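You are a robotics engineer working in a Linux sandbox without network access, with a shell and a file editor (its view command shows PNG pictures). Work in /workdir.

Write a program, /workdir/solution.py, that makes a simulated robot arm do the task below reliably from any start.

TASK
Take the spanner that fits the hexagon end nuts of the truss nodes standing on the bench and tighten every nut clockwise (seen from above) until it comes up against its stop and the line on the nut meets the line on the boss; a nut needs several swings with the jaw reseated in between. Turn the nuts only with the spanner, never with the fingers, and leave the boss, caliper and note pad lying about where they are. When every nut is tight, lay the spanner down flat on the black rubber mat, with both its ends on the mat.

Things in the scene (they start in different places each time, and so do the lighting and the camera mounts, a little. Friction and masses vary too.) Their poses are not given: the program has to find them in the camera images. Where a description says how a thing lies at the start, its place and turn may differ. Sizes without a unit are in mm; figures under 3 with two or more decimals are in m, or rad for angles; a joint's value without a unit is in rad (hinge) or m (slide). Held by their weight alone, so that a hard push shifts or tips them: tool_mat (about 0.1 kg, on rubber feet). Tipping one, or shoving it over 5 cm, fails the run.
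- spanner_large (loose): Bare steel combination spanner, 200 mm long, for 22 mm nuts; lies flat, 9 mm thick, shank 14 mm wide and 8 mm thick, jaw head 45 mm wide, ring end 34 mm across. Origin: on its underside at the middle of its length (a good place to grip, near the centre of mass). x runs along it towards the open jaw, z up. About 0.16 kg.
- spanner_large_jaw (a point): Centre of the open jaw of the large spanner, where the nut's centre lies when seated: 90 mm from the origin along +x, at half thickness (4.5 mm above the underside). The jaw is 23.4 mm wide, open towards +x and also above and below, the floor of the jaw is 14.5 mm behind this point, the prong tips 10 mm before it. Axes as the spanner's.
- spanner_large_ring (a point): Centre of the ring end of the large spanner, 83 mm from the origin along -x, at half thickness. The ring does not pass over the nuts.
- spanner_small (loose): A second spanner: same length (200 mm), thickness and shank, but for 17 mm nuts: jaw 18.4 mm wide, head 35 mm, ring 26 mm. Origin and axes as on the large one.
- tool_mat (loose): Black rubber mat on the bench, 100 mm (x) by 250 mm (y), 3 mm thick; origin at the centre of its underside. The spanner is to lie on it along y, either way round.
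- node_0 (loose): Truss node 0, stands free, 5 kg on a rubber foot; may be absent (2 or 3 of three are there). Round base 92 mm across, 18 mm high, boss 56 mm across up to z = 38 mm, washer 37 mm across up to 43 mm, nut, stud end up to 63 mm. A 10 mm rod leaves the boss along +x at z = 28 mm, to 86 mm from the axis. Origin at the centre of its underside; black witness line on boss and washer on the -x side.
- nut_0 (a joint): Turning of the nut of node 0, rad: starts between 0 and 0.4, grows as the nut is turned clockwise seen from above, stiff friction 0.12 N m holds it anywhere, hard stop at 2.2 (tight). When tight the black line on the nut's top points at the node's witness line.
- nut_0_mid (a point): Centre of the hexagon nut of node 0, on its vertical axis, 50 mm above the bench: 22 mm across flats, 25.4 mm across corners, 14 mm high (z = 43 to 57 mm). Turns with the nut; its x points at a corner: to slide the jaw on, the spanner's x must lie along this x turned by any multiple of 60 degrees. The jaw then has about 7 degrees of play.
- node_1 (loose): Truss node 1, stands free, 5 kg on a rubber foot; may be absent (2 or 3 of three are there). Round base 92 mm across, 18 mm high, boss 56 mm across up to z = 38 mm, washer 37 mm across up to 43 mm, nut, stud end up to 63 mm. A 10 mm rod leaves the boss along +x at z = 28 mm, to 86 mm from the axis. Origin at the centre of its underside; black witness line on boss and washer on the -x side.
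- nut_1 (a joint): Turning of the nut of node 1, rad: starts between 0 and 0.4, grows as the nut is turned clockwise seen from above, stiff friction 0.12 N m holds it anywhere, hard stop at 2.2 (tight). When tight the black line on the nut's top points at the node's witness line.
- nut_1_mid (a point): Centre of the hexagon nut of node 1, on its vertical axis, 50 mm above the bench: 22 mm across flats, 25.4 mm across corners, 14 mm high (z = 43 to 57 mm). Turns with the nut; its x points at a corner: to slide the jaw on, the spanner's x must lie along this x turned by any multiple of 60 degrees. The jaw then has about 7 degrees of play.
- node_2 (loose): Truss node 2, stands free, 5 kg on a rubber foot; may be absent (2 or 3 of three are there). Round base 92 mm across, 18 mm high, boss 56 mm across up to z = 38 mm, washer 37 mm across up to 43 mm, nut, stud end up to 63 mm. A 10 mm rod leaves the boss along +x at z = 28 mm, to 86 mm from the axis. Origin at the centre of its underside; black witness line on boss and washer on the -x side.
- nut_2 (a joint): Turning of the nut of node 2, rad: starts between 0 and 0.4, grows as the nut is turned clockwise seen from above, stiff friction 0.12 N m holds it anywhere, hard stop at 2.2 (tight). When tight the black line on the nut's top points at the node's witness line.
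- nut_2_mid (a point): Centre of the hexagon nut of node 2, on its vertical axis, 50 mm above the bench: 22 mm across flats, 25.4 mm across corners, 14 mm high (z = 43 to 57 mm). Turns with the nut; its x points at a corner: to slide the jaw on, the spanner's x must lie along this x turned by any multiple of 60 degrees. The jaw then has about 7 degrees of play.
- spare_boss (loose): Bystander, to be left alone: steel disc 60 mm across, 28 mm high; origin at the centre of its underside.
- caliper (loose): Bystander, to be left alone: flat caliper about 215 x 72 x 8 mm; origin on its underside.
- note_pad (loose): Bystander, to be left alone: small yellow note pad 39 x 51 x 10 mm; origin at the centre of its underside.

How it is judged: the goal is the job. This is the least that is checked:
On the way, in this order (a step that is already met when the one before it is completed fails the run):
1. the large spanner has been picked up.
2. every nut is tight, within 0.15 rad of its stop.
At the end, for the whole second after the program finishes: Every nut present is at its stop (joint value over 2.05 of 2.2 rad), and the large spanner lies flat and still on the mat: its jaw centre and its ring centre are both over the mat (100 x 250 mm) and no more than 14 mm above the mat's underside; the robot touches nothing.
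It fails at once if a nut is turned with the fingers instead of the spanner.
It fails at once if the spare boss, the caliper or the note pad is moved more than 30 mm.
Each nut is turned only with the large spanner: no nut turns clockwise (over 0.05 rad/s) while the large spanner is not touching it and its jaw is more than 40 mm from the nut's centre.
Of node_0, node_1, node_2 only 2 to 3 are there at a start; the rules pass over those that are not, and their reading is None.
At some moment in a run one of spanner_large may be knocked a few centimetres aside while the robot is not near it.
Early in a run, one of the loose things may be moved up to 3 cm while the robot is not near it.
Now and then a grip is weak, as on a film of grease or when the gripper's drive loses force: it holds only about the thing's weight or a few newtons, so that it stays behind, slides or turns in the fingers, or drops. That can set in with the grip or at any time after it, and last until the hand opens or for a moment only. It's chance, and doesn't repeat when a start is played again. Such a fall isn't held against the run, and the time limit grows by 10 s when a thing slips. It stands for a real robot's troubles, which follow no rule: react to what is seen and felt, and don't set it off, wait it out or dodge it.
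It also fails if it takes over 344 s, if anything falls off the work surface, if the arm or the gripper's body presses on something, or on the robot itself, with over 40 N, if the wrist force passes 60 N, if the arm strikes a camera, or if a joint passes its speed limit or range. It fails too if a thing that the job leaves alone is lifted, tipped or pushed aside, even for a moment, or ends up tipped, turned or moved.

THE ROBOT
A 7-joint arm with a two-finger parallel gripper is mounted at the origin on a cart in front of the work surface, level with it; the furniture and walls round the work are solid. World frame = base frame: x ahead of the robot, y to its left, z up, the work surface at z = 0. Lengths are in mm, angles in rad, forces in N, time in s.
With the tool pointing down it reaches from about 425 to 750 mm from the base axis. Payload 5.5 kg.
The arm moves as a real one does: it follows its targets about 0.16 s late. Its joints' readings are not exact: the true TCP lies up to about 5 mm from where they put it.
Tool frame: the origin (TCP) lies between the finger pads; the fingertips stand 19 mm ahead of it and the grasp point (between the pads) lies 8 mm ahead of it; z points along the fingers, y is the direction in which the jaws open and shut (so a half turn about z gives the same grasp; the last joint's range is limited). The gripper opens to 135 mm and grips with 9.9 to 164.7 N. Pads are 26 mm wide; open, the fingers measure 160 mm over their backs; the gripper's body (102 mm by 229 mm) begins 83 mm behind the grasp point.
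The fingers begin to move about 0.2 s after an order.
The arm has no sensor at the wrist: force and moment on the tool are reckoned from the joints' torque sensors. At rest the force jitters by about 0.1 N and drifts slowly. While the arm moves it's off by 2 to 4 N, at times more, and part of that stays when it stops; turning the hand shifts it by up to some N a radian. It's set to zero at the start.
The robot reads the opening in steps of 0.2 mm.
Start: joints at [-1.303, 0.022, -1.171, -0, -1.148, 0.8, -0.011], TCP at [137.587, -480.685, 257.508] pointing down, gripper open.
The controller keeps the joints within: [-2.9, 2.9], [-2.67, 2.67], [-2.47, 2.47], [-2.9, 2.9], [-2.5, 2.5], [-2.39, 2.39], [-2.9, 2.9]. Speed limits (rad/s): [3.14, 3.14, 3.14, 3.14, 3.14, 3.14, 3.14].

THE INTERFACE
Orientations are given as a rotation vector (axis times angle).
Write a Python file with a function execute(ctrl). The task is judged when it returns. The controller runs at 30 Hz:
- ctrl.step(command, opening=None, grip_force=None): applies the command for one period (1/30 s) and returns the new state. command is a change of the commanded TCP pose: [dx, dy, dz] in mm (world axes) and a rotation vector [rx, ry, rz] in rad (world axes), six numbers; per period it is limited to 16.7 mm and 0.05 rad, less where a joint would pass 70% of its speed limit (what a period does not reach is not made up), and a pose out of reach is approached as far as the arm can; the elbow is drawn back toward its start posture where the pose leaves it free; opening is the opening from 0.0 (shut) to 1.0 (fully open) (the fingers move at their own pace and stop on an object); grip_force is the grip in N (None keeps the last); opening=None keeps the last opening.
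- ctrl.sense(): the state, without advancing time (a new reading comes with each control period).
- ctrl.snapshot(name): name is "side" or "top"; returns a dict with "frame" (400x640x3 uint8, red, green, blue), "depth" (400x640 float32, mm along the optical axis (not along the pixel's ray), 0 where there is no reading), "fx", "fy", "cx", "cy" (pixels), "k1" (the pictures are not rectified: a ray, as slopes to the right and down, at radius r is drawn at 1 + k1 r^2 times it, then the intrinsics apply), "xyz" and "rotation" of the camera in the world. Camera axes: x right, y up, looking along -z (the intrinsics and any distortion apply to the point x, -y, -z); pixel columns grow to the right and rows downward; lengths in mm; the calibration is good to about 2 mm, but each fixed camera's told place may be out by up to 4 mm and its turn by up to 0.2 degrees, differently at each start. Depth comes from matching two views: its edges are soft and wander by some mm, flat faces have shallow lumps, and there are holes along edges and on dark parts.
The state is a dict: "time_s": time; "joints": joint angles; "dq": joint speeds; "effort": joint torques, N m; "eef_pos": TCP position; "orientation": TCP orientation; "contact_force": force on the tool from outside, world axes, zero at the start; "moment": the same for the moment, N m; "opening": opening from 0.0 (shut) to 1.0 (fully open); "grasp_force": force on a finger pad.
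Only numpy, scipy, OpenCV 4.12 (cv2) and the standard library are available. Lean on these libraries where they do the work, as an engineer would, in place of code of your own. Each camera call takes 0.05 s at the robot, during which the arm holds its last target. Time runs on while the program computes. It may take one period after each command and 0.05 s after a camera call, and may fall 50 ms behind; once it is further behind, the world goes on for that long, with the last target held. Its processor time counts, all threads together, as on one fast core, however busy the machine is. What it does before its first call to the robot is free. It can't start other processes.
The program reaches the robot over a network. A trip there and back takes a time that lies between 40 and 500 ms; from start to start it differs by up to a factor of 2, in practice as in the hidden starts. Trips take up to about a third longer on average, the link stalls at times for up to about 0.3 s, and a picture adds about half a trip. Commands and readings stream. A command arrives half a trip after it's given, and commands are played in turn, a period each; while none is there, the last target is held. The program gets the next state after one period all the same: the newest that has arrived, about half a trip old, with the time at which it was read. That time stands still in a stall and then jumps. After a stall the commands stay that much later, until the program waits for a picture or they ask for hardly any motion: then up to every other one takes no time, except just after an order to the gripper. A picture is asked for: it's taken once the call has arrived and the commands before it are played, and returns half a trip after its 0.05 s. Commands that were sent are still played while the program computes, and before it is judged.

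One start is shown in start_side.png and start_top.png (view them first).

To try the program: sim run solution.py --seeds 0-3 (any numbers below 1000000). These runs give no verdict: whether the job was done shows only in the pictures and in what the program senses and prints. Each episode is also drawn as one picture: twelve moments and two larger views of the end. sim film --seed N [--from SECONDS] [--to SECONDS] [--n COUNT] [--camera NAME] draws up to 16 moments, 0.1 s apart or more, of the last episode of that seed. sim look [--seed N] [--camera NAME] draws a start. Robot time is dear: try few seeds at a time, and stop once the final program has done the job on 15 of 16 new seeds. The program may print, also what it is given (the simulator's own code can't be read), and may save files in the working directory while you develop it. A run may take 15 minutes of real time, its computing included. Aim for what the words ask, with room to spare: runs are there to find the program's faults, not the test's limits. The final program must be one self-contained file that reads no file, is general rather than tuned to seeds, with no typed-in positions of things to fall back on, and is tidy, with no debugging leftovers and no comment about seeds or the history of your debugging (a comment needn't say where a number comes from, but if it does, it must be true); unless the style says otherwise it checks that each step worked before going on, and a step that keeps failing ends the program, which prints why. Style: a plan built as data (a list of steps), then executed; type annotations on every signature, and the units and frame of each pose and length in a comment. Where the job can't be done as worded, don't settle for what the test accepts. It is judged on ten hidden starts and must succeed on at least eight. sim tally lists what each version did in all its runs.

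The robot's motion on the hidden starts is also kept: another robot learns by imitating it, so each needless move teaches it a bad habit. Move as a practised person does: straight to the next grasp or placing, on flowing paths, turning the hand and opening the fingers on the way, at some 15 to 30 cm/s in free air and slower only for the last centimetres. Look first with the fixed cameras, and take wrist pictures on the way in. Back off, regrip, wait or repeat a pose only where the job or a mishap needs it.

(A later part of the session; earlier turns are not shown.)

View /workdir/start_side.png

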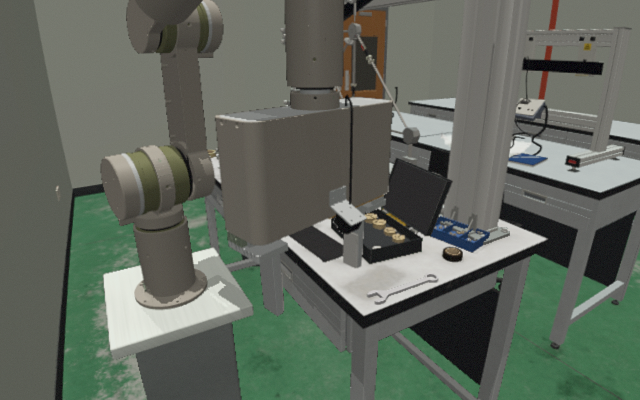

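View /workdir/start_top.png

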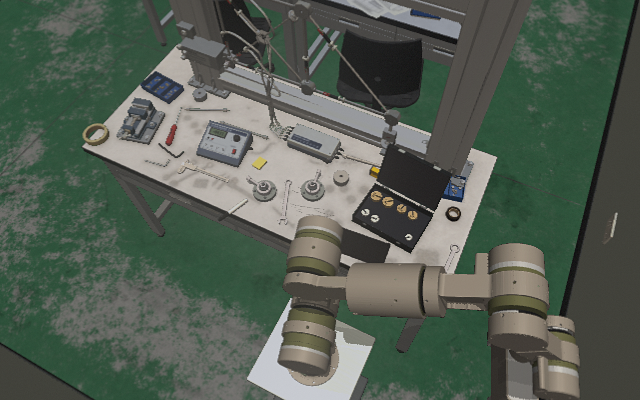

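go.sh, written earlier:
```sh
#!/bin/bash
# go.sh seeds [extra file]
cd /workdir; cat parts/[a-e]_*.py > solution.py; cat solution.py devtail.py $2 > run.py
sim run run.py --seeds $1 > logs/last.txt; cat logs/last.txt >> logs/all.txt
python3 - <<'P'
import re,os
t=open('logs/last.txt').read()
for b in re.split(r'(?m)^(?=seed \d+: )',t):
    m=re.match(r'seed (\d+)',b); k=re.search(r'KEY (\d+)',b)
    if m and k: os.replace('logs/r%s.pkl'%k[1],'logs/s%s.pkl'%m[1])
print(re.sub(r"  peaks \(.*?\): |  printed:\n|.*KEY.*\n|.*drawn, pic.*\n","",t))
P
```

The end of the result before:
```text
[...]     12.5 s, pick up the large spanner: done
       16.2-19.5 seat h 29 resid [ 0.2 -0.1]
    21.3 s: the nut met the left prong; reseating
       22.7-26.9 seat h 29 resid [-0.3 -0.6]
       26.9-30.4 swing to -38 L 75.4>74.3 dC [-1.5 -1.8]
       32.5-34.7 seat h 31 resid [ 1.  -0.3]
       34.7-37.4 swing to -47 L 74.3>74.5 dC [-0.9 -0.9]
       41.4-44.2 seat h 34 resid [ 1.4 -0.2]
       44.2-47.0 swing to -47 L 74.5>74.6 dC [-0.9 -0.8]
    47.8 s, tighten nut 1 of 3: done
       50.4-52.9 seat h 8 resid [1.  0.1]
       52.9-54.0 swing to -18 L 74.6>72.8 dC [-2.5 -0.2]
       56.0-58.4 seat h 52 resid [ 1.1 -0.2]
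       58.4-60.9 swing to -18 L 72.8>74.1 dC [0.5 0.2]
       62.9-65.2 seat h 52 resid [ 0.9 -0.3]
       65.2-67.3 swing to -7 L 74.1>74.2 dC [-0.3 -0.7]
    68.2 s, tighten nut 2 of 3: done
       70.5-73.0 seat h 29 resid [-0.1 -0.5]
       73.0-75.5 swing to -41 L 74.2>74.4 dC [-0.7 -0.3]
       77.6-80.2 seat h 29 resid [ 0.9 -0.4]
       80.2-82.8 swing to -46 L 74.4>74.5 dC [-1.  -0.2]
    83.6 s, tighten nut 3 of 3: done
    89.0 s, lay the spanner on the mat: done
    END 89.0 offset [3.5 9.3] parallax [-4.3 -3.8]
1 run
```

```bash
cd /workdir && cp pics/a.png pics/n100.png; cat > x_err.py <<'P'
_w=Job.work; _mp=make_plan
def make_plan(job): return _mp(job)[:2]
def work(self,node):
    if not hasattr(self,'inj'):
        self.inj=1; h=plan_swings(self.terrain,node.pose,node.turn,self.arm.heading)[0].start
        node.felt=node.pose.xy+turned(ERR[:2],h); self.lever+=ERR[2]; print('   INJECT',ERR)
    _w(self,node)
Job.work=work
P
for c in "(-10,11,9) 103" "(8,3,-8) 101"; do set -- $c; (cat x_err.py; echo "ERR=$1") > x_e.py; ./go.sh $2 x_e.py; done; python3 nuts.py 100 103 101
```

View /workdir/pics/a.png

```text
seed 103: ran (35.51 s, 3.77 s of it while the program computed)
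{'wrist_N': 16.46, 'joint_speed': 0.43}
    1.6 s, survey the bench: done
       7.6-12.4 grasp gz 18.2 al 0 at [ 411. -183.   18.] h 84
    12.4 s, pick up the large spanner: done
       INJECT (-10, 11, 9)
       15.7-18.6 seat h 34 resid [-7.1  0.3]
       18.6-22.1 swing to -33 L 94.4>97.5 dC [2.9 3. ]
       24.3-26.5 seat h 37 resid [-1.5  0.1]
       26.5-29.2 swing to -41 L 97.5>97.0 dC [-1.  -1.6]
    30.1 s, tighten nut 1 of 2: done
    END 30.1 offset [-19.9   0.2] parallax [-3.2  5.4]
1 run

seed 101: ran (41.54 s, 3.67 s of it while the program computed)
{'wrist_N': 28.31, 'joint_speed': 0.41}
    1.4 s, survey the bench: done
       7.4-12.2 grasp gz 18.3 al 0 at [521. 319.  18.] h -120
    12.2 s, pick up the large spanner: done
       INJECT (8, 3, -8)
       16.8-24.1 seat h 70 resid [-11.6  -1.4]
       24.1-27.8 swing to -0 L 77.4>83.1 dC [0.8 4.5]
       29.9-32.5 seat h 69 resid [ 0.9 -0.2]
       32.5-35.1 swing to -5 L 83.1>83.8 dC [ 0.  -0.2]
    35.9 s, tighten nut 1 of 2: done
    END 35.9 offset [-1.4  2.2] parallax [-2.6 -3.3]
1 run
```

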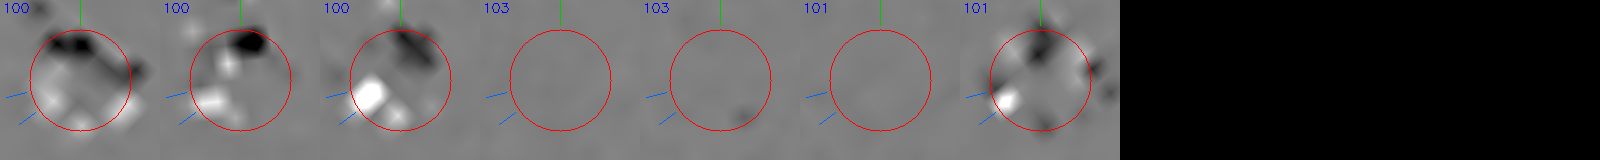

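```bash
cd /workdir && cp logs/s103.pkl logs/rp103.pkl; python3 pl.py logs/s103.pkl 16 30
```

View /workdir/pics/p.png

```text
seat@16.0 swing@18.6 work@22.2 seat@24.4 swing@26.5 work@29.3
```

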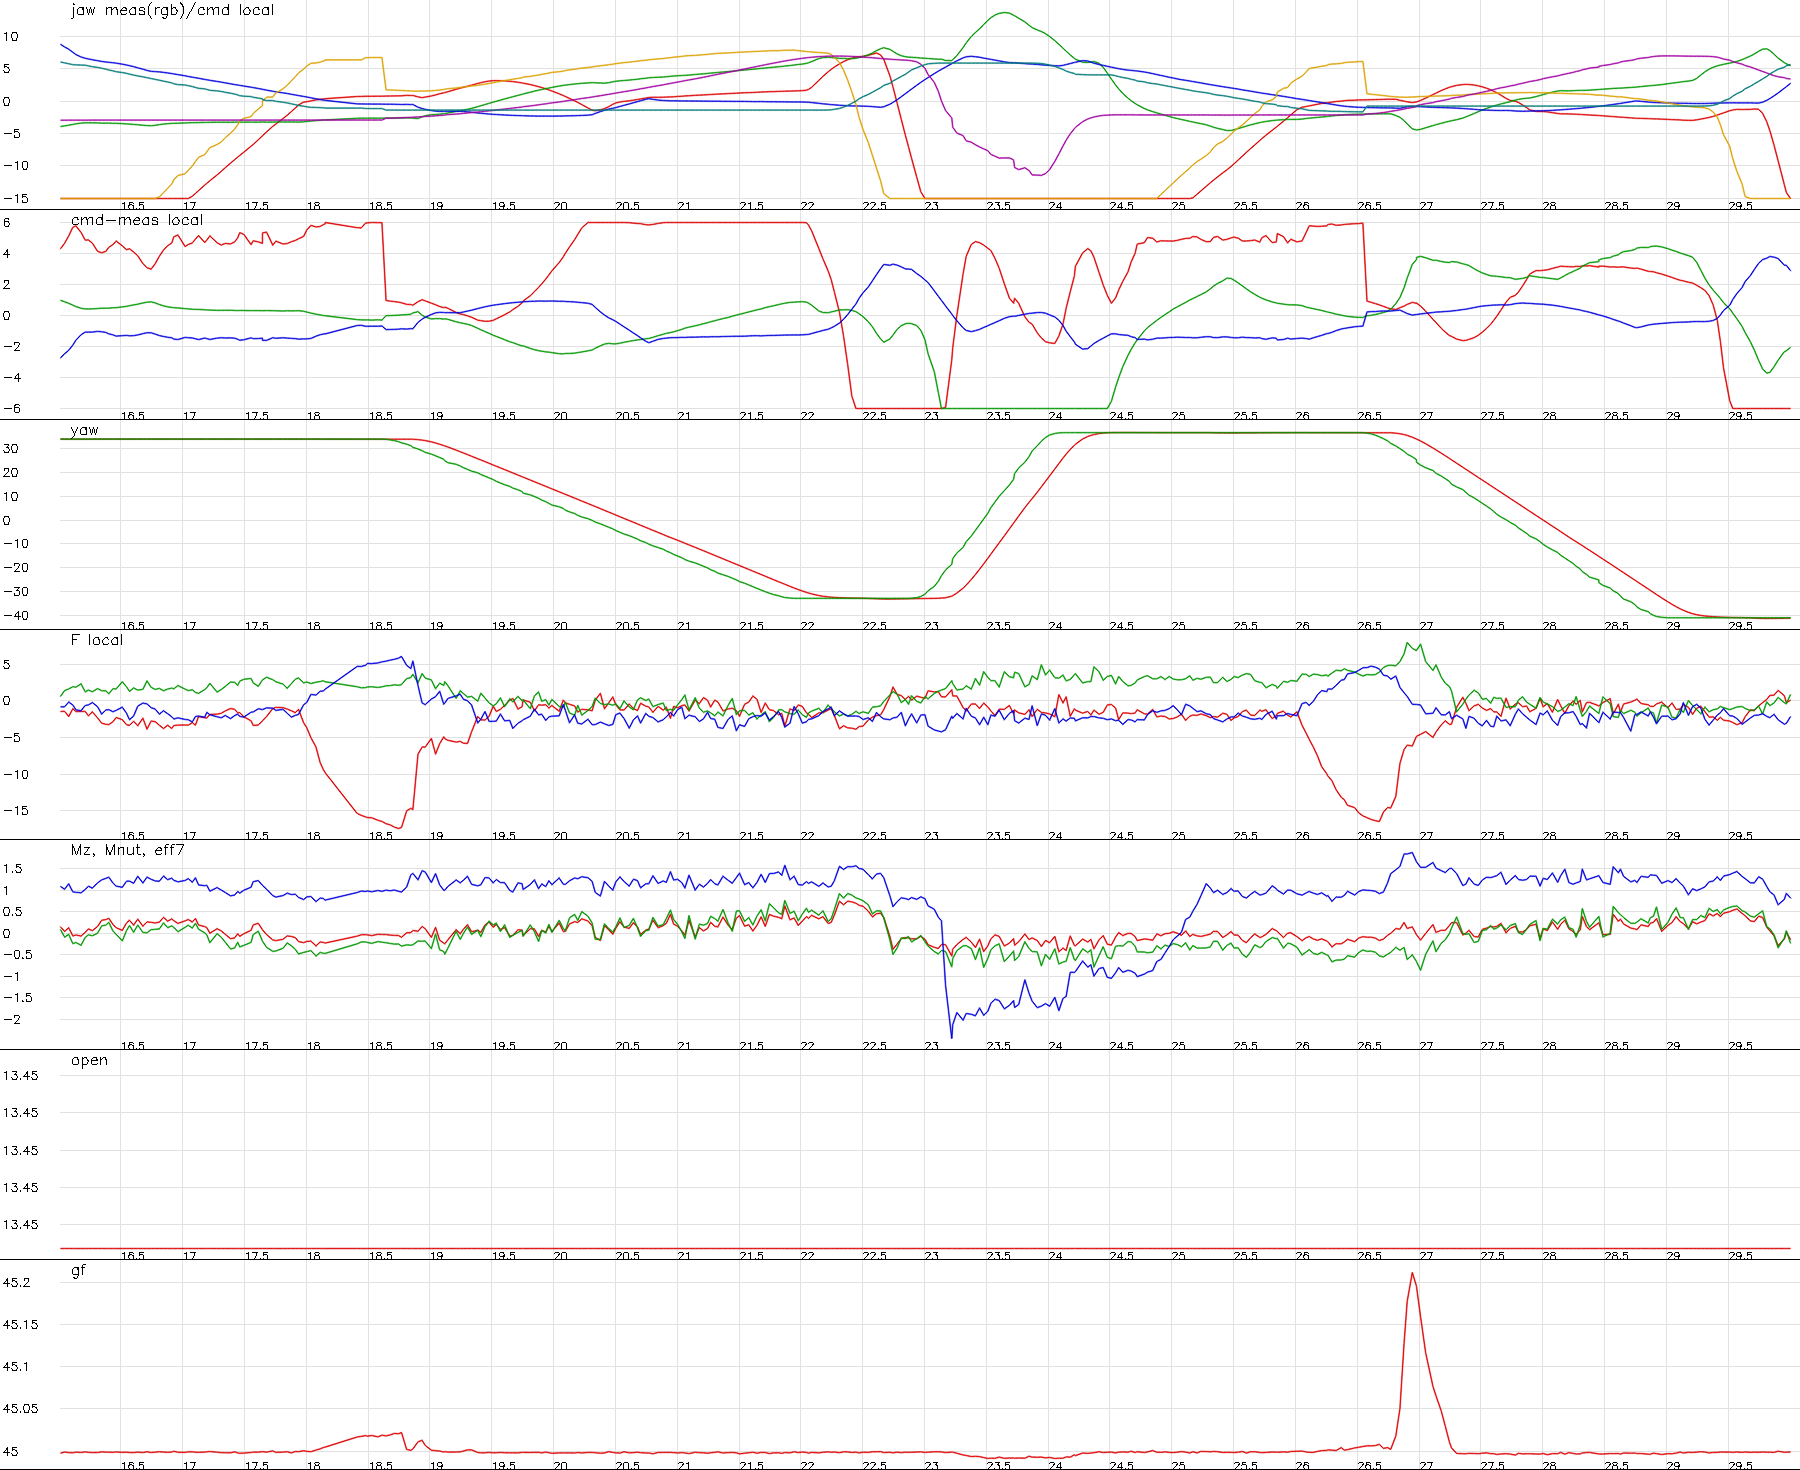

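```bash
cd /workdir && cat > t16.py <<'P'
import pickle,glob,sys
exec(''.join(open(f).read() for f in sorted(glob.glob('parts/[a-e]_*.py'))))
from itertools import groupby
for f in sorted(glob.glob('logs/s*.pkl')):
  log,pics,nodes=pickle.load(open(f,'rb')); res=[]
  for k,g in groupby(log,lambda l:l[3]):
    g=list(g); R=[Arm.decode(l[2]) for l in g]
    if k=='seat': rest=np.mean([r.force for r in R[12:20]],0); sq=R[0].squeeze
    if k!='swing' or len(g)<30: continue
    h=np.array([r.heading for r in R]); a=np.array([(r.force-rest)[:2]@unit(r.heading) for r in R]); q=np.array([r.squeeze-sq for r in R])
    m=(h[0]-h>.2); 
    res.append('%.1f/%.1f/%.1f q%.2f |'%(a[m&(h[0]-h<.6)].mean(),a[m].mean(),np.convolve(a[m],np.ones(20)/20,'valid').max() if m.sum()>20 else 0,np.median(q[m])))
  print(f[5:-4],' '.join(res))
P
OMP_NUM_THREADS=1 python3 t16.py
```

```text
s0 -2.2/-2.1/-1.2 q0.03 | -1.1/0.1/1.3 q-0.01 | -6.3/-0.3/3.8 q0.03 | -5.3/-0.8/2.2 q0.00 | -7.6/-7.1/-1.5 q0.01 | -0.9/-0.2/1.0 q0.05 |
s1 -9.0/-7.3/-5.3 q-0.00 | -10.6/-8.6/-6.7 q0.01 | -1.8/0.1/1.7 q0.02 | -2.7/-0.8/0.7 q0.02 | -12.2/-1.7/7.2 q0.03 | -13.3/-2.5/6.0 q0.09 | -12.6/-10.6/-5.3 q0.07 | -4.0/0.6/3.8 q0.06 | -9.1/-9.6/-5.8 q0.07 |
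s10 -11.6/-2.4/6.7 q0.06 | -13.8/-2.6/4.6 q0.02 | -2.2/-1.7/0.3 q0.01 | -4.4/-6.1/-3.5 q0.27 | -9.0/-11.3/-9.0 q0.16 | -10.1/-13.2/-10.1 q0.16 |
s100 -17.1/-17.1/-15.8 q0.41 | -6.2/-7.2/-5.6 q0.07 | -4.5/-7.5/-4.6 q0.24 | -4.3/-8.1/-4.3 q0.21 | -8.5/-8.5/0.0 q0.72 | -8.8/-1.2/5.5 q0.06 | -9.8/-2.8/3.9 q0.02 | -1.8/-1.2/2.1 q0.00 | -2.4/-2.3/0.3 q0.10 |
s101 -15.8/-8.9/0.1 q0.14 | -13.7/-3.3/3.5 q0.02 |
s103 1.9/1.7/2.1 q-0.00 | 2.2/2.8/3.3 q-0.00 |
s2 -12.1/-2.4/8.1 q0.06 | -14.4/-2.7/6.1 q0.08 | -12.8/-4.0/6.2 q0.04 | -12.7/-2.9/6.8 q0.12 | -4.9/-8.0/-4.9 q0.11 | -7.3/-9.2/-7.4 q0.08 |
s3 -12.2/-2.9/6.7 q0.01 | -12.3/-12.3/-12.1 q-0.00 | -8.9/-2.1/3.8 q0.13 | -11.4/-1.4/6.7 q0.04 | -11.3/-1.1/5.6 q0.04 | -1.9/1.0/3.5 q0.01 | -2.3/-0.6/1.6 q0.01 |
s4 -6.9/-9.0/-6.3 q0.07 | -7.5/-10.5/-7.5 q0.18 | -5.7/-8.2/-5.7 q0.16 | -8.0/-13.1/-8.0 q0.22 |
s5 2.2/0.3/3.1 q-0.00 | -4.4/-7.4/-4.4 q0.29 | -9.3/-1.6/4.4 q0.01 | -10.9/-2.3/3.5 q0.03 |
s6 -12.0/-3.9/7.6 q0.04 | -14.1/-3.5/6.5 q0.00 | -8.1/-9.9/-8.2 q0.14 | -9.3/-11.8/-9.3 q0.11 |
s7 -2.2/-3.2/-1.7 q0.04 | -2.6/-3.3/-2.4 q0.09 | -13.4/-1.4/7.0 q0.01 | -12.4/-1.6/6.6 q0.10 | -4.1/-0.5/2.8 q0.01 | -6.4/-0.7/3.2 q0.01 |
s8 -14.3/-8.5/1.0 q0.19 | -15.3/-7.0/3.9 q0.02 | -20.1/-21.4/-20.1 q0.41 | -11.2/-15.2/-11.2 q0.54 | -11.4/-12.1/-11.5 q0.74 |
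s9 -10.7/-13.2/-9.4 q0.78 | -6.1/-6.6/-5.8 q0.05 | -6.9/-2.5/3.3 q0.01 | -8.2/-2.1/6.8 q-0.00 |
numpy/_core/fromnumeric.py:3860: RuntimeWarning: Mean of empty slice.
  return _methods._mean(a, axis=axis, dtype=dtype,
numpy/_core/_methods.py:144: RuntimeWarning: invalid value encountered in scalar divide
  ret = ret.dtype.type(ret / rcount)
```

```bash
cd /workdir && cat > /tmp/e5.py <<'P'
from ed import sub
sub('c_plan.py','FLAT = np.pi / 3',"TRIAL = 0.5  # rad into the first swing with a new grip at which the jaw's seat is tested\nFLAT = np.pi / 3",
'np.arange(0.45, 1.8, 0.06)','np.arange(0.51, 1.8, 0.06)')
sub('e_job.py',
'''            centre, rest = self.seat(centre, swing.start)
''','''            arm.hold(lambda: np.linalg.norm(arm.now.tcp - arm.tcp) < 8, 1.5)
            rest = arm.force(5)
            centre = self.seat(centre, swing.start, rest)
''',
'''                if self.gauged:
                    raise
''','',
('    def seat(self','        def jaw_at'),
'''    def seat(self, centre: Array, heading: float, rest: Array) -> Array:
        """Slide the jaw onto a nut expected at a centre (mm, world), giving way sideways; returns the centre as felt.

        `rest` is the force reading (N, world) in free air; it is kept up to date until the jaw is near the nut.
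        """
        arm = self.arm
        first = len(arm.readings)

''',
'rest = rest + 0.15 * (arm.now.force - rest)','rest += 0.15 * (arm.now.force - rest)',
'SEATED * unit(arm.now.heading), rest','SEATED * unit(arm.now.heading)',
('    def swing(self','        # The spanner\'s axis always'),
'''    def turn(self, centre: Array, end: float, rest: Array) -> Array:
        """Turn the seated spanner about a centre (mm, world) to a heading (rad), giving way; returns the new centre."""
        arm = self.arm
        start = arm.heading
        count = max(int((start - end) / (0.55 if self.gauged else 0.35) / PERIOD), 1)
        speeds = np.sin(np.pi / 2 * np.clip(np.minimum(np.arange(count) + 1, count - np.arange(count)) / 10, 0, 1))
        centre = centre + unit(start)  # lightly pressed on
        for share in np.cumsum(speeds) / speeds.sum():
            heading = start + share * (end - start)
            along, across = turned((arm.force() - rest)[:2], -arm.now.heading)
            if np.hypot(along, across) > 35:
                raise StepFailed("the spanner met something in its swing")
            give = (np.clip(0.4 * dead_zone(along, -9, -3), -6, 1.2), 0.5 * dead_zone(across, -2.5, 2.5))
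            centre = centre + PERIOD * turned(give, arm.now.heading)
            arm.send(self.place_jaw(centre, heading, -SEATED), heading)
        arm.hold(lambda: arm.now.heading < end + 0.03, 1.5)
        return centre

    def swing(self, centre: Array, swing: Swing, rest: Array) -> Array:
        """Swing the seated spanner and check that it stayed on the nut; returns the centre (mm, world) as traced."""
        arm = self.arm
        first = len(arm.readings) - 1
        if not self.gauged:
            # Turned a little, a seated jaw bottoms at the same depth again; a prong on the nut does not.
            trial = max(swing.start - TRIAL, swing.end)
            centre = self.seat(self.turn(centre, trial, rest), trial, rest)
            travel = endwise_travel(arm.readings[first:])
            if not -4.5 < travel < 3:
                raise OnProng(1 if travel < 0 else -1)
        self.turn(centre, swing.end, rest)

''',
'''        if arm.now.heading > swing.end + 0.06 or scatter > 2 or abs(solution[2] - self.lever) > 14:
''','''        if (arm.now.heading > swing.end + 0.06 or scatter > 2 or abs(solution[2] - self.lever) > 14
                or not -10 < endwise_travel(trace) < 5):
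''')
s=open('devtail.py').read().replace("turned(r[0]-a[0],-a[1])","turned(r-a[0],-a[1])")
s+='''
_et=endwise_travel
def endwise_travel(t):
    r=_et(t); print('      travel %.1f'%r); return r
'''
open('devtail.py','w').write(s)
P
PYTHONPATH=. python3 /tmp/e5.py; for c in "(-10,11,9) 103" "(0,0,0) 100,4"; do set -- $c; (cat x_err.py; echo "ERR=$1") > x_e.py; ./go.sh $2 x_e.py; done; python3 nuts.py 103 100 4
```

View /workdir/pics/a.png

```text
seed 103: ran (56.55 s, 4.04 s of it while the program computed)
{'wrist_N': 21.05, 'joint_speed': 0.43}
    1.6 s, survey the bench: done
       7.7-12.5 grasp gz 18.2 al 0 at [ 411. -183.   18.] h 84
    12.5 s, pick up the large spanner: done
       INJECT (-10, 11, 9)
       15.9-18.6 seat h 34 resid [-6.9  0.3]
       20.2-21.1 seat h 6 resid [ 6.1 -0.6]
          travel 8.2
    21.1 s: the nut met the right prong; reseating
       22.9-29.3 seat h 34 resid [ 3.5 -5.5]
       30.9-31.6 seat h 6 resid [0.3 0. ]
          travel 1.0
          travel 1.4
       29.3-33.7 swing to -33 L 84.4>81.0 dC [-1.8 -3.3]
       35.9-38.0 seat h 37 resid [-0.  -0.4]
          travel -0.9
       38.0-40.8 swing to -41 L 81.0>81.6 dC [ 0.4 -0.7]
       44.6-47.4 seat h 40 resid [ 0.7 -0.6]
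          travel -0.2
       47.4-50.2 swing to -41 L 81.6>82.4 dC [-0.3  0.1]
    51.1 s, tighten nut 1 of 2: done
    END 51.1 offset [-1.6 -8.8] parallax [-3.2  5.4]
1 run

seed 100: ran (54.51 s, 5.07 s of it while the program computed)
{'wrist_N': 20.37, 'joint_speed': 0.41}
    1.4 s, survey the bench: done
       8.2-12.7 grasp gz 18.4 al 0 at [454. 289.  18.] h -96
    12.7 s, pick up the large spanner: done
       INJECT (0, 0, 0)
       16.6-19.8 seat h 29 resid [ 0.3 -0.1]
       21.4-21.8 seat h 0 resid [-5.9 -4.3]
          travel -7.9
    21.8 s: the nut met the left prong; reseating
       23.3-27.1 seat h 29 resid [-0.4 -0.6]
       28.7-29.1 seat h 0 resid [-0.1 -3.3]
          travel -1.5
          travel -2.6
       27.1-31.2 swing to -38 L 75.4>73.8 dC [-1.9 -2. ]
       33.4-35.4 seat h 31 resid [ 1.  -0.3]
          travel -3.0
       35.4-38.4 swing to -47 L 73.8>74.5 dC [-0.4 -0.7]
       42.3-44.9 seat h 34 resid [ 1.4 -0.1]
          travel -3.1
       44.9-47.7 swing to -47 L 74.5>74.5 dC [-1.  -0.6]
    48.5 s, tighten nut 1 of 3: done
    END 48.5 offset [3.7 9.6] parallax [-4.3 -3.8]
seed 4: ran (37.46 s, 3.56 s of it while the program computed)
{'wrist_N': 18.7, 'joint_speed': 0.42}
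    1.4 s, survey the bench: done
       7.8-12.6 grasp gz 18.4 al 0 at [418. 308.  18.] h 123
    12.6 s, pick up the large spanner: done
       INJECT (0, 0, 0)
       15.7-19.1 seat h 57 resid [3.3 0.7]
       20.7-21.2 seat h 28 resid [0.7 1.5]
          travel 0.0
          travel -1.2
       19.1-23.3 swing to -10 L 85.4>87.6 dC [0.3 1.8]
       25.5-27.8 seat h 59 resid [ 0.7 -0.3]
          travel -2.1
       27.8-30.6 swing to -18 L 87.6>88.1 dC [-0.2 -0.8]
    31.4 s, tighten nut 1 of 2: done
    END 31.4 offset [2.  4.5] parallax [ 1.8 -1. ]
2 run
```

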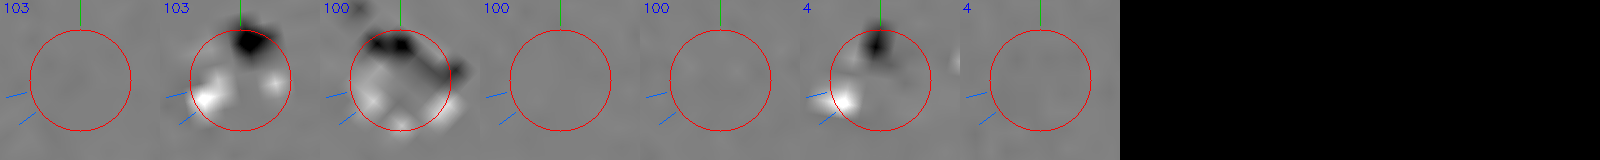

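```bash
cd /workdir && sed -i 's/if not -4.5 < travel < 3:/if abs(travel) > 4.2:/' parts/e_job.py && cat parts/[a-e]_*.py > solution.py && awk 'length>120' solution.py; python3 -m pyflakes solution.py; sed -n '/^# -* the job/,$p' solution.py
```

```text
# ---------------------------------------------------------------- the job

# TCP places (mm, world) and headings (rad) beside the bench, from which the arm hides little of it.
LOOKOUTS = ((np.array([250.0, -250.0, 345.0]), -1.04), (np.array([170.0, -330.0, 400.0]), -1.1))
BESIDE = np.array([-70.0, -90.0])  # mm, world: from the spanner to where the hand neither hides nor shades it
SIDE_SHARE = 0.45  # weight of the side camera where the two cameras disagree
MAT_Z = 3.0  # mm, world height of the mat's top
GRIP_Z = 17.8  # mm, TCP reading with the fingertips about 1 mm above the bench, as measured by touching it
ATTEMPTS = 6


def dead_zone(value: float, low: float, high: float) -> float:
    """How far a value lies outside a range."""
    return value - float(np.clip(value, low, high))


def endwise_travel(trace: list[Reading]) -> float:
    """How far (mm) the hand has moved along the spanner over some readings; none while it turns about a point on it."""
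    return float(sum((b.tcp - a.tcp)[:2] @ unit((a.heading + b.heading) / 2) for a, b in zip(trace, trace[1:])))


class OnProng(StepFailed):
    """The nut is against the tip of a prong instead of in the jaw."""

    def __init__(self, side: int) -> None:
        super().__init__(f"the nut met the {'left' if side > 0 else 'right'} prong")
        self.side = side  # 1 for the left one, -1 for the right one


@dataclass(eq=False)
class Node:
    """What is known of a node and its nut."""
    pose: Pose  # world, as the cameras see it
    seen: tuple[Pose, Pose]  # its best match in the top and in the side picture
    felt: Array | None = None  # mm, world by the arm's readings: the nut's centre as found with the spanner
    turn: float = NUT_START  # rad that the nut is taken to be turned
    disturbed: bool = False  # whether a mishap may have left the nut a flat behind that
    tight: bool = False

    def move(self, shift: Array, spin: float) -> None:
        """Allow for a shift (mm, world) and a turn (rad) of the node."""
        self.pose, top, side = (replace(p, xy=p.xy + shift, heading=p.heading + spin) for p in (self.pose, *self.seen))
        self.seen, self.felt = (top, side), None


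@dataclass
class Job:
    """The robot, and all it has learnt about the scene."""
    arm: Arm
    nodes: list[Node] = field(default_factory=list)
    lookout: int = 0  # the one from which the first pictures were taken
    views: tuple[View, ...] = ()  # the first pictures
    first_seen: tuple[Pose, ...] = ()  # the spanner in each of them
    first_mat: Pose = field(init=False)  # world, the mat at that time
    released: Pose = field(init=False)  # world, where the spanner last left the hand
    terrain: Terrain = field(init=False)
    mat: Pose = field(init=False)
    spanner: Pose | None = None  # world, where it was last seen, unless it has been carried off since
    sure: bool = False  # whether nothing has happened to it since then
    parallax: Array = field(default_factory=lambda: np.zeros(2))  # mm, side camera's places less the top camera's
    offset: Array = field(default_factory=lambda: np.zeros(2))  # mm, the arm's places less the cameras'
    grip_z: float = GRIP_Z  # mm, TCP reading at which the held spanner's underside is level with the bench
    lever: float = JAW  # mm, level distance from the TCP to the centre of the jaw at the working pitch
    along: float = 0.0  # mm from the spanner's middle towards its jaw at which it is held
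    gauged: bool = False  # whether lever and offset have been measured on a nut
    gripped: bool = False  # whether the fingers have closed on the spanner and not opened since
    shut_on_nothing: bool = False  # whether the last grasp missed, so that the next must feel for the bench
    landed: bool = False  # whether a finger has come down on something, so that they must open wider
    on_nut: Node | None = None  # the node whose nut the jaw may be round
    misses: int = 0  # times the jaw failed to get onto the present nut
    tries: int = 0  # failed attempts at the present step

    def tcp_z(self, underside: float) -> float:
        """TCP height (mm) that puts the held spanner's underside at a height (mm) above the bench."""
        return self.grip_z + underside

    def as_seen(self, pose: Pose, camera: int, sign: int = 1) -> Pose:
        """A world pose as a camera would give it; with sign -1, the other way about."""
        return replace(pose, xy=pose.xy + sign * (camera - SIDE_SHARE) * self.parallax)

    def changes(self, view: View, camera: int) -> Array:
        """What has appeared in a camera's view since the first pictures."""
        mats = self.as_seen(self.first_mat, camera), self.as_seen(self.mat, camera)
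        return view.changes(self.views[camera], self.first_seen[camera], mats)

    def merged(self, per_view: tuple[Pose, ...]) -> Pose:
        """One world pose from the matches in the top and the side picture; a poor match is left out."""
        top, side = per_view
        places = (self.as_seen(top, TOP, -1).xy, self.as_seen(side, SIDE, -1).xy)
        better = int(side.score > top.score)
        agree = np.linalg.norm(places[0] - places[1]) < 8 and min(top.score, side.score) > 0.4
        return replace(per_view[better], xy=np.mean(places, 0) if agree else places[better])

    # ------------------------------------------------------------ looking

    def go_to_lookout(self) -> tuple[View, View]:
        """Move the hand out of the cameras' way and take pictures."""
        arm = self.arm
        tcp, heading = LOOKOUTS[self.lookout]
        clear = max(arm.tcp[2], self.tcp_z(CARRY_Z + 25))
        arm.glide([Leg(np.r_[arm.tcp[:2], clear], arm.heading, 150.0, arm.pitch),
                   *arm.arc_to(tcp[:2], heading, clear, tcp[2])])
        arm.hold(lambda: np.linalg.norm(arm.now.tcp - tcp) < 25, 1.5)
        return arm.look_with_both()

    def survey(self) -> None:
        """Find the nodes, the mat and the large spanner."""
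        self.arm.width, self.lookout = 42.0, self.tries % len(LOOKOUTS)
        top, side = views = self.go_to_lookout()
        side_detail = side.detail(100)
        pairs = [(pose, slide(side, side_detail, NODE, pose, (20, 20))) for pose in find_nodes(top)]
        if not 2 <= len(pairs) <= 3:
            raise StepFailed(f"{len(pairs)} nodes were seen instead of 2 or 3")
        mat = find_mat(side)
        if mat is None:
            raise StepFailed("the mat was not seen")
        sighting = find_large_spanner(views)
        if sighting is None:
            raise StepFailed("the large spanner was not seen")
        both = [*pairs, sighting.per_view]
        weights = [min(t.score, s.score) ** 4 + 1e-9 for t, s in both]
        self.parallax = np.average([s.xy - t.xy for t, s in both], 0, weights)
        self.nodes = [Node(self.as_seen(t, TOP, -1), (t, s)) for t, s in pairs]
        self.mat = self.first_mat = self.as_seen(mat, SIDE, -1)
        self.spanner = self.released = self.merged(sighting.per_view)
        self.sure = True
        self.terrain = Terrain(views, [node.pose for node in self.nodes])
        self.views, self.first_seen = views, sighting.per_view

    def refresh(self, side: View, top: View | None = None) -> None:
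        """Follow the mat and any unfinished node that new pictures show to have been moved."""
        mat = find_mat(side)
        if mat is not None and mat.score > -14:
            self.mat = self.as_seen(mat, SIDE, -1)
        unchecked = [node for node in self.nodes if not node.tight]
        for camera, view in enumerate((top, side)):
            if view is None or not unchecked:
                continue
            detail = view.detail(100)
            for node in list(unchecked):
                old = node.seen[camera]
                match = slide(view, detail, NODE, old, (38, 38))
                if match.score < max(0.33, 0.7 * old.score):
                    continue
                unchecked.remove(node)
                if np.linalg.norm(match.xy - old.xy) > 5:
                    new = fit(view, detail, NODE, match, (4, 4), 0.06, 4)
                    node.move(new.xy - old.xy, new.heading - old.heading)
                    print(f"a node has moved by {np.linalg.norm(new.xy - old.xy):.0f} mm")
        self.terrain.nodes = [node.pose for node in self.nodes]

    # ------------------------------------------------------------ picking up and putting down

    def pick_up(self) -> None:
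        """Hold the large spanner level by the middle of its shank; one that lies propped up is first put on the mat."""
        for _ in range(3):
            if self.arm.needed is not None:
                return
            if self.spanner is None or not self.close_in():
                self.find_again()
                self.close_in()
            if not self.grasp():
                self.put_on_mat()
        raise StepFailed("the spanner would not lie level")

    def find_again(self) -> None:
        """Look for the spanner from the lookout after it was dropped or put down."""
        self.arm.width, self.spanner = 42.0, None
        views = self.go_to_lookout()
        self.refresh(views[SIDE], views[TOP])
        sighting = find_large_spanner(views)
        if sighting is not None and sighting.pose.score > 0.8:
            matches = sighting.per_view
        else:
            matches = find_fallen_spanner(views, [self.changes(view, k) for k, view in enumerate(views)], self.released,
                                          self.parallax, self.terrain.holds_up)
            if matches is None or max(p.score for p in matches) < 0.17:
                matches = sighting and sighting.per_view
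        if matches is None:
            raise StepFailed("the large spanner was not seen")
        self.spanner, self.sure = self.merged(matches), True

    def hand_heading(self) -> float:
        """Heading (rad, world) in which to grip the spanner: its own, as far as the wrist turns."""
        xy = self.spanner.xy
        wrist = np.clip(off_bearing(xy, self.spanner.heading), -WRIST_RANGE, WRIST_RANGE)
        return float(np.arctan2(xy[1], xy[0]) + wrist)

    def on_mat(self) -> bool:
        """Whether the spanner's middle is over the mat."""
        return bool((np.abs(turned(self.spanner.xy - self.mat.xy, -self.mat.heading)) < (125, 50)).all())

    def close_in(self) -> bool:
        """Look again from close by, in case the spanner was knocked; tells whether its place is known."""
        arm, spanner = self.arm, self.spanner
        far = np.linalg.norm(spanner.xy - arm.tcp[:2]) > 80
        if self.sure and (spanner.z > 0 or self.on_mat() or not far):
            if far:
                arm.glide(arm.arc_to(spanner.xy, self.hand_heading(), arm.tcp[2], GRIP_Z + 115))
            return True
        z = GRIP_Z + 115
        rise = [Leg(np.r_[arm.tcp[:2], z - 30], arm.heading, 170.0)] if arm.tcp[2] < z - 30 else []
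        arm.glide(rise + arm.arc_to(spanner.xy + BESIDE, self.hand_heading(), max(arm.tcp[2], z - 30), z))
        views = arm.look_with_both()
        self.refresh(views[SIDE], views[TOP])
        found = self.merged(tuple(fit(v, v.detail(30, thin=True), LARGE, spanner, (55, 55), 0.05, 4) for v in views))
        if found.score > 0.36 and (np.linalg.norm(found.xy - spanner.xy) > 6 or not self.sure):
            self.spanner = found
        return self.sure or found.score > 0.45

    def grasp(self) -> bool:
        """Grip the spanner where it lies; tells whether it is held level."""
        arm, spanner, heading = self.arm, self.spanner, self.hand_heading()
        self.sure, propped = False, spanner.z > 0
        wary = propped or (spanner.score < 0.36 and not self.on_mat())  # the fingers may well come down on a node
        preferred = (0.0, 0.0, -15.0, 15.0)[self.tries % 4]
        self.along, arm.width = plan_grasp(self.terrain, spanner, preferred, 56.0 if self.landed else 42.0)
        arm.width += 45 * abs(np.sin(heading - spanner.heading)) + 8 * propped
        xy = spanner.xy + self.offset + self.along * unit(spanner.heading)
        floor = MAT_Z * self.on_mat()
        fingers = xy + turned(patch(-16, 16, arm.width / 2 + 15), heading)
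        z = GRIP_Z + max(floor, spanner.z - 12, self.terrain.under(fingers).max())
        if z > GRIP_Z + 45:
            self.spanner = None
            raise StepFailed("the spanner's shank is too close to a nut to be gripped")
        if np.linalg.norm(arm.tcp - np.r_[xy, z]) > 4:
            near = max(z + 10, GRIP_Z + 70 * wary)
            arm.glide([Leg(np.r_[xy, max(near + 30, min(GRIP_Z + 80, arm.tcp[2]))], heading, FREE_SPEED),
                       Leg(np.r_[xy, near + 20], heading, 160.0), Leg(np.r_[xy, near], heading, 70.0)], ease=0.35)
        arm.hold(lambda: arm.now.tcp[2] < arm.tcp[2] + 5 or arm.now.squeeze > 0.3, 1.5)
        rest = arm.force(5)[2]
        lowest = z - 8 * (self.shut_on_nothing and not propped)
        if arm.lower(lowest, lambda: arm.now.squeeze > 0.3 or arm.force(2)[2] - rest > 15):
            if arm.now.tcp[2] > z + 5 and not propped:
                self.landed = not self.landed
                raise StepFailed("a finger landed on something beside the spanner")
            arm.unload()
        arm.width = 0.0
        arm.hold(lambda: arm.now.width < SHANK + 4, 2.0)
        if arm.now.width < SHANK + 4:
            arm.grip = GRIP
            arm.hold(lambda: arm.now.squeeze > 0.7 * GRIP or arm.now.width < SHANK - 2, 1.2)
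        self.shut_on_nothing = arm.now.width < 3
        if abs(arm.now.width - SHANK) > 1.2:
            self.spanner, width = None, arm.now.width
            self.let_go()
            raise StepFailed(f"the fingers closed to {width:.1f} mm, not on the shank")
        level = not propped and z < GRIP_Z + 5
        self.grip_z = arm.now.tcp[2] - floor if level else GRIP_Z + 3
        self.lever = (JAW - self.along) * np.cos(PITCH) - (FINGERTIP - 5) * np.sin(PITCH)
        self.gauged, self.gripped, arm.needed = False, True, GRIP / 2
        return level

    def carry(self, tcp: Array, heading: float, pitch: float) -> list[Leg]:
        """Legs that lift the spanner over everything on the way and lower it to a TCP place (mm, world)."""
        arm = self.arm
        z = max(self.tcp_z(max(CARRY_Z, self.terrain.least_height(leg.tcp[:2], leg.heading, leg.pitch) + 18))
                + JAW * leg.pitch for leg in arm.arc_to(tcp[:2], heading, 0, 0, pitch))
        return [Leg(np.r_[arm.tcp[:2], z], arm.heading, 170.0, arm.pitch), *arm.arc_to(tcp[:2], heading, z, z, pitch),
                Leg(tcp, heading, NEAR_SPEED, pitch)]

    def put_on_mat(self) -> None:
        """Lay the spanner along the middle of the mat, let go, rise clear and see where it lies."""
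        arm, mat = self.arm, self.mat
        bearing = float(np.arctan2(mat.xy[1], mat.xy[0]))
        heading = min((bearing + off_bearing(mat.xy, mat.heading + k * np.pi) for k in (0, 1)),
                      key=lambda h: abs(h - arm.heading))
        xy = mat.xy + self.offset + self.along * unit(heading)
        arm.glide(self.carry(np.r_[xy, self.tcp_z(MAT_Z + 9)], heading, 0.0))
        self.spanner = None
        arm.hold(lambda: arm.now.tcp[2] < arm.tcp[2] + 5, 1.5)
        rest = arm.force(6)[2]
        arm.lower(self.tcp_z(MAT_Z + 0.3), lambda: arm.force(2)[2] - rest > 6)
        self.let_go()
        arm.glide([Leg(arm.tcp + (0, 0, 65), heading, 150.0)])
        side = arm.look(SIDE)
        expected = self.as_seen(replace(self.released, z=MAT_Z), SIDE)
        change = self.changes(side, SIDE)
        found = max((fit(side, change, LARGE, replace(expected, heading=expected.heading + flip), (50, 30), 0.06, 2)
                     for flip in (0, np.pi)), key=lambda pose: pose.score)
        if found.score > 0.3:
            self.spanner, self.sure = replace(self.as_seen(found, SIDE, -1), z=0.0), True

    def let_go(self) -> None:
        """Open the fingers where they are."""
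        arm = self.arm
        if self.gripped:
            self.gripped = False
            last = next((r for r in reversed(arm.readings) if abs(r.width - SHANK) < 4 and r.squeeze > 0.3), arm.now)
            self.released = Pose(last.tcp[:2] - self.offset - self.along * unit(last.heading), last.heading)
        arm.needed, arm.width, arm.grip = None, max(arm.width, 36.0), GENTLE
        arm.hold(lambda: arm.now.width > 24, 2.0)

    def lay_down(self) -> None:
        """Put the spanner on the mat and check that both its ends are well on it."""
        self.pick_up()
        self.refresh(self.arm.look(SIDE))
        self.put_on_mat()
        if self.spanner is None:
            self.find_again()
        ends = self.spanner.xy + np.outer((JAW, -83), unit(self.spanner.heading))  # centres of jaw and ring
        if self.spanner.z > 0 or (np.abs(turned(ends - self.mat.xy, -self.mat.heading)) > (115, 40)).any():
            raise StepFailed("the spanner does not lie well on the mat")

    # ------------------------------------------------------------ working a nut

    def jaw(self, reading: Reading) -> Array:
        """Centre of the held spanner's jaw (mm, world) at a reading."""
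        return reading.tcp[:2] + self.lever * unit(reading.heading)

    def place_jaw(self, centre: Array, heading: float, gap: float = 0.0) -> Array:
        """TCP place (mm, world) with the jaw at nut height, a gap (mm) short of a centre (mm, world)."""
        reach = self.lever + gap
        return np.r_[centre - reach * unit(heading), self.tcp_z(WORK_Z) + reach * np.tan(PITCH)]

    def round_nut(self, centre: Array, gap: float, start: float, end: float) -> list[Leg]:
        """Legs that take the jaw round a centre (mm, world), a gap (mm) away, between two headings (rad, world)."""
        return [Leg(self.place_jaw(centre, h, gap), h, FREE_SPEED, PITCH) for h in np.linspace(start, end, 10)[1:]]

    def tighten(self, node: Node) -> None:
        """Bring a nut against its stop; one that a mishap may have turned back gets a swing more."""
        while not node.tight:
            self.pick_up()
            if self.misses:
                top, side = self.go_to_lookout()
                self.refresh(side, top)
            else:
                self.refresh(self.arm.look(SIDE))
            self.work(node)

    def work(self, node: Node) -> None:
        """Take the spanner to a nut, swing and reseat until it is turned as far as it goes, and draw the jaw off."""
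        arm = self.arm
        swings = plan_swings(self.terrain, node.pose, node.turn, arm.heading)
        if not swings:
            raise StepFailed("there is no room to swing the spanner")
        centre = node.pose.xy + self.offset if node.felt is None else node.felt
        heading = swings[0].start
        centre = centre + (0.0, 0.0, 8.0, -8.0)[self.misses % 4] * unit(heading + np.pi / 2)
        legs = self.carry(self.place_jaw(centre, heading, FIRST_GAP), heading, PITCH)
        arm.glide([*legs, Leg(self.place_jaw(centre, heading, 27 if self.gauged else 37), heading, 40.0, PITCH)])
        self.spanner = None
        for swing, following in zip(swings, [*swings[1:], None]):
            self.on_nut = node
            centre = node.felt = self.stroke(node, centre, swing)
            node.turn = min(node.turn + swing.start - swing.end - LAG, NUT_STOP)
            self.offset, self.gauged = centre - node.pose.xy, True
            legs = [Leg(self.place_jaw(centre, swing.end, CLEAR_GAP), swing.end, 60.0, PITCH)]
            if following is not None:
                legs += self.round_nut(centre, CLEAR_GAP, swing.end, following.start)
                legs.append(Leg(self.place_jaw(centre, following.start, 22), following.start, 40.0, PITCH))
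            elif node.disturbed:
                node.turn, node.disturbed = NUT_STOP - FLAT, False
            else:
                node.tight = True
            arm.glide(legs, ease=0.3)
            self.on_nut = None

    def stroke(self, node: Node, centre: Array, swing: Swing) -> Array:
        """Seat the jaw on a nut expected at a centre (mm, world) and swing it; returns the centre as traced."""
        arm = self.arm
        for _ in range(3):
            self.misses += 1
            arm.hold(lambda: np.linalg.norm(arm.now.tcp - arm.tcp) < 8, 1.5)
            rest = arm.force(5)
            centre = self.seat(centre, swing.start, rest)
            self.misses = 0
            try:
                return self.swing(centre, swing, rest)
            except GripLost:
                node.turn = min(node.turn + max(swing.start - arm.now.heading - LAG - 0.1, 0), NUT_STOP)
                raise
            except OnProng as miss:
                print(f"{arm.now.time:.1f} s: {miss}; reseating")
                node.disturbed = True
                back = Leg(self.place_jaw(centre, arm.heading, CLEAR_GAP), arm.heading, 60.0, PITCH)
                # The nut is a jaw's depth further on than was thought; place and lever share the blame.
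                centre = centre + turned((PRONG_GAP / 2, 9 * miss.side), swing.start)
                self.lever -= PRONG_GAP / 2
                arm.glide([back, *self.round_nut(centre, CLEAR_GAP + PRONG_GAP, arm.heading, swing.start)], ease=0.3)
        raise StepFailed("the nut kept meeting a prong")

    def seat(self, centre: Array, heading: float, rest: Array) -> Array:
        """Slide the jaw onto a nut expected at a centre (mm, world), giving way sideways; returns the centre as felt.

        `rest` is the force reading (N, world) in free air; it is kept up to date until the jaw is near the nut.
        """
        arm = self.arm
        first = len(arm.readings)

        def jaw_at(reading: Reading) -> Array:
            return turned(self.jaw(reading) - centre, -heading)

        depth, aside = turned(arm.tcp[:2] + self.lever * unit(heading) - centre, -heading)  # commanded, mm
        shallowest = SEATED - (6 if self.gauged else 11)
        stuck = 0.0  # s spent wiggling
        for _ in range(int(25 / PERIOD)):
            along, across = turned((arm.force() - rest)[:2], -heading)
            reached = jaw_at(arm.now)
            if reached[0] < (-21 if self.gauged else -29) and abs(along) < 4:
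                rest += 0.15 * (arm.now.force - rest)
            if reached[0] > SEATED + (16 if self.gauged else 26) or abs(reached[1]) > 16:
                raise StepFailed("the jaw did not find the nut")
            recent = arm.readings[first:][-9:]
            still = len(recent) == 9 and reached[0] - jaw_at(recent[0])[0] < 0.5 and along < -7
            between_wiggles = stuck % 2.4 <= PERIOD
            if still and (reached[0] > shallowest or (stuck > 4 and between_wiggles and not self.gauged)):
                return self.jaw(arm.now) - SEATED * unit(arm.now.heading)
            if still or not between_wiggles:
                stuck += PERIOD
            if stuck > 7.2:
                raise StepFailed("the jaw jammed short of the nut's flats")
            phase = 2 * np.pi * stuck / 2.4
            depth = min(depth + PERIOD * float(np.clip(1.4 * (16 + along), -4, 20)), max(depth, reached[0] + 6))
            aside += PERIOD * 0.55 * dead_zone(across, -1.5, 1.5)
            sway, twist = (2 + stuck) * np.sin(phase), 0.1 * np.sin(phase)
            aim = centre + (aside + sway) * unit(heading + np.pi / 2)
            arm.send(self.place_jaw(aim, heading + twist, -depth), heading + twist)
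        raise StepFailed("the jaw did not bottom on the nut")

    def turn(self, centre: Array, end: float, rest: Array) -> Array:
        """Turn the seated spanner about a centre (mm, world) to a heading (rad), giving way; returns the new centre."""
        arm = self.arm
        start = arm.heading
        count = max(int((start - end) / (0.55 if self.gauged else 0.35) / PERIOD), 1)
        speeds = np.sin(np.pi / 2 * np.clip(np.minimum(np.arange(count) + 1, count - np.arange(count)) / 10, 0, 1))
        centre = centre + unit(start)  # lightly pressed on
        for share in np.cumsum(speeds) / speeds.sum():
            heading = start + share * (end - start)
            along, across = turned((arm.force() - rest)[:2], -arm.now.heading)
            if np.hypot(along, across) > 35:
                raise StepFailed("the spanner met something in its swing")
            give = (np.clip(0.4 * dead_zone(along, -9, -3), -6, 1.2), 0.5 * dead_zone(across, -2.5, 2.5))
            centre = centre + PERIOD * turned(give, arm.now.heading)
            arm.send(self.place_jaw(centre, heading, -SEATED), heading)
        arm.hold(lambda: arm.now.heading < end + 0.03, 1.5)
        return centre

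    def swing(self, centre: Array, swing: Swing, rest: Array) -> Array:
        """Swing the seated spanner and check that it stayed on the nut; returns the centre (mm, world) as traced."""
        arm = self.arm
        first = len(arm.readings) - 1
        if not self.gauged:
            # Turned a little, a seated jaw bottoms at the same depth again; a prong on the nut does not.
            trial = max(swing.start - TRIAL, swing.end)
            centre = self.seat(self.turn(centre, trial, rest), trial, rest)
            travel = endwise_travel(arm.readings[first:])
            if abs(travel) > 4.2:
                raise OnProng(1 if travel < 0 else -1)
        self.turn(centre, swing.end, rest)

        # The spanner's axis always passes through the nut, and the jaw's floor rests on it.
        trace = arm.readings[first:]
        headings = np.array([r.heading for r in trace])
        tcps = np.array([r.tcp[:2] for r in trace])
        ahead, left = unit(headings).T, unit(headings + np.pi / 2).T
        pushed = (np.array([(r.force - rest)[:2] for r in trace]) * left).sum(1)
        rows = np.vstack([np.c_[left, np.zeros(len(trace))], 0.5 * np.c_[ahead, -np.ones(len(trace))]])
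        values = np.r_[(tcps * left).sum(1) + pushed / 7, 0.5 * ((tcps * ahead).sum(1) - SEATED)]
        solution = np.linalg.lstsq(rows, values)[0]
        scatter = float(np.std(rows @ solution - values))
        if (arm.now.heading > swing.end + 0.06 or scatter > 2 or abs(solution[2] - self.lever) > 14
                or not -10 < endwise_travel(trace) < 5):
            raise StepFailed("the jaw did not stay on the nut")
        self.lever = float(solution[2])
        return solution[:2]

    # ------------------------------------------------------------ mishaps

    def recover(self) -> None:
        """After a failed step: get clear of the nut, and put down or let go of the spanner so as to take it afresh."""
        arm = self.arm
        arm.needed = None
        if self.on_nut is not None and not self.on_nut.tight:
            self.on_nut.disturbed = True
        just_lifted = self.spanner is not None and np.linalg.norm(arm.now.tcp - np.r_[self.spanner.xy, GRIP_Z]) < 45
        if not just_lifted and not self.sure:
            self.spanner = None
        if self.gripped and abs(arm.now.width - SHANK) < 4 and not just_lifted:
            arm.needed = 0.0  # any grip will do to get it to the mat
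            try:
                if self.on_nut is not None:
                    arm.glide([Leg(arm.tcp + CLEAR_GAP * np.r_[-unit(arm.heading), PITCH], arm.heading, 40.0, PITCH)])
                self.put_on_mat()
            except GripLost:
                print("the spanner fell on the way to the mat")
        elif arm.width > 0 and arm.now.squeeze > 0.3:
            arm.glide([Leg(arm.tcp + (0, 0, 25), arm.heading, 60.0)])
        unmoved = just_lifted and self.gripped and self.spanner.z == 0 and arm.tcp[2] < self.tcp_z(MAT_Z + 1)
        self.on_nut = None
        self.let_go()
        if unmoved:
            self.spanner, self.sure = replace(self.released, score=self.spanner.score), True


@dataclass(frozen=True)
class Step:
    """One entry of the plan."""
    name: str
    action: Callable[[], None]


def make_plan(job: Job) -> list[Step]:
    """The steps of the job, with the nuts in the order that gives the shortest way from the spanner to the mat."""
    def length(order: tuple[Node, ...]) -> float:
        stops = np.array([job.spanner.xy, *(node.pose.xy for node in order), job.mat.xy])
        return float(np.linalg.norm(np.diff(stops, axis=0), axis=1).sum())

    order = min(permutations(job.nodes), key=length)
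    return [Step("pick up the large spanner", job.pick_up),
            *(Step(f"tighten nut {k + 1} of {len(order)}", partial(job.tighten, node)) for k, node in enumerate(order)),
            Step("lay the spanner on the mat", job.lay_down)]


def run_step(job: Job, step: Step) -> bool:
    """Carry out a step, recovering and trying again when it fails; tells whether it was done."""
    for job.tries in range(ATTEMPTS):
        try:
            step.action()
        except StepFailed as failure:
            print(f"{job.arm.now.time:.1f} s, {step.name}: {failure}")
            job.recover()
        else:
            print(f"{job.arm.now.time:.1f} s, {step.name}: done")
            return True
    print(f"Giving up: could not {step.name} in {ATTEMPTS} attempts.")
    return False


def execute(ctrl: Any) -> None:
    """Look, plan, and work through the plan until it is done or a step keeps failing."""
    job = Job(Arm(ctrl))
    if run_step(job, Step("survey the bench", job.survey)):
        for step in make_plan(job):
            if not run_step(job, step):
                break
```

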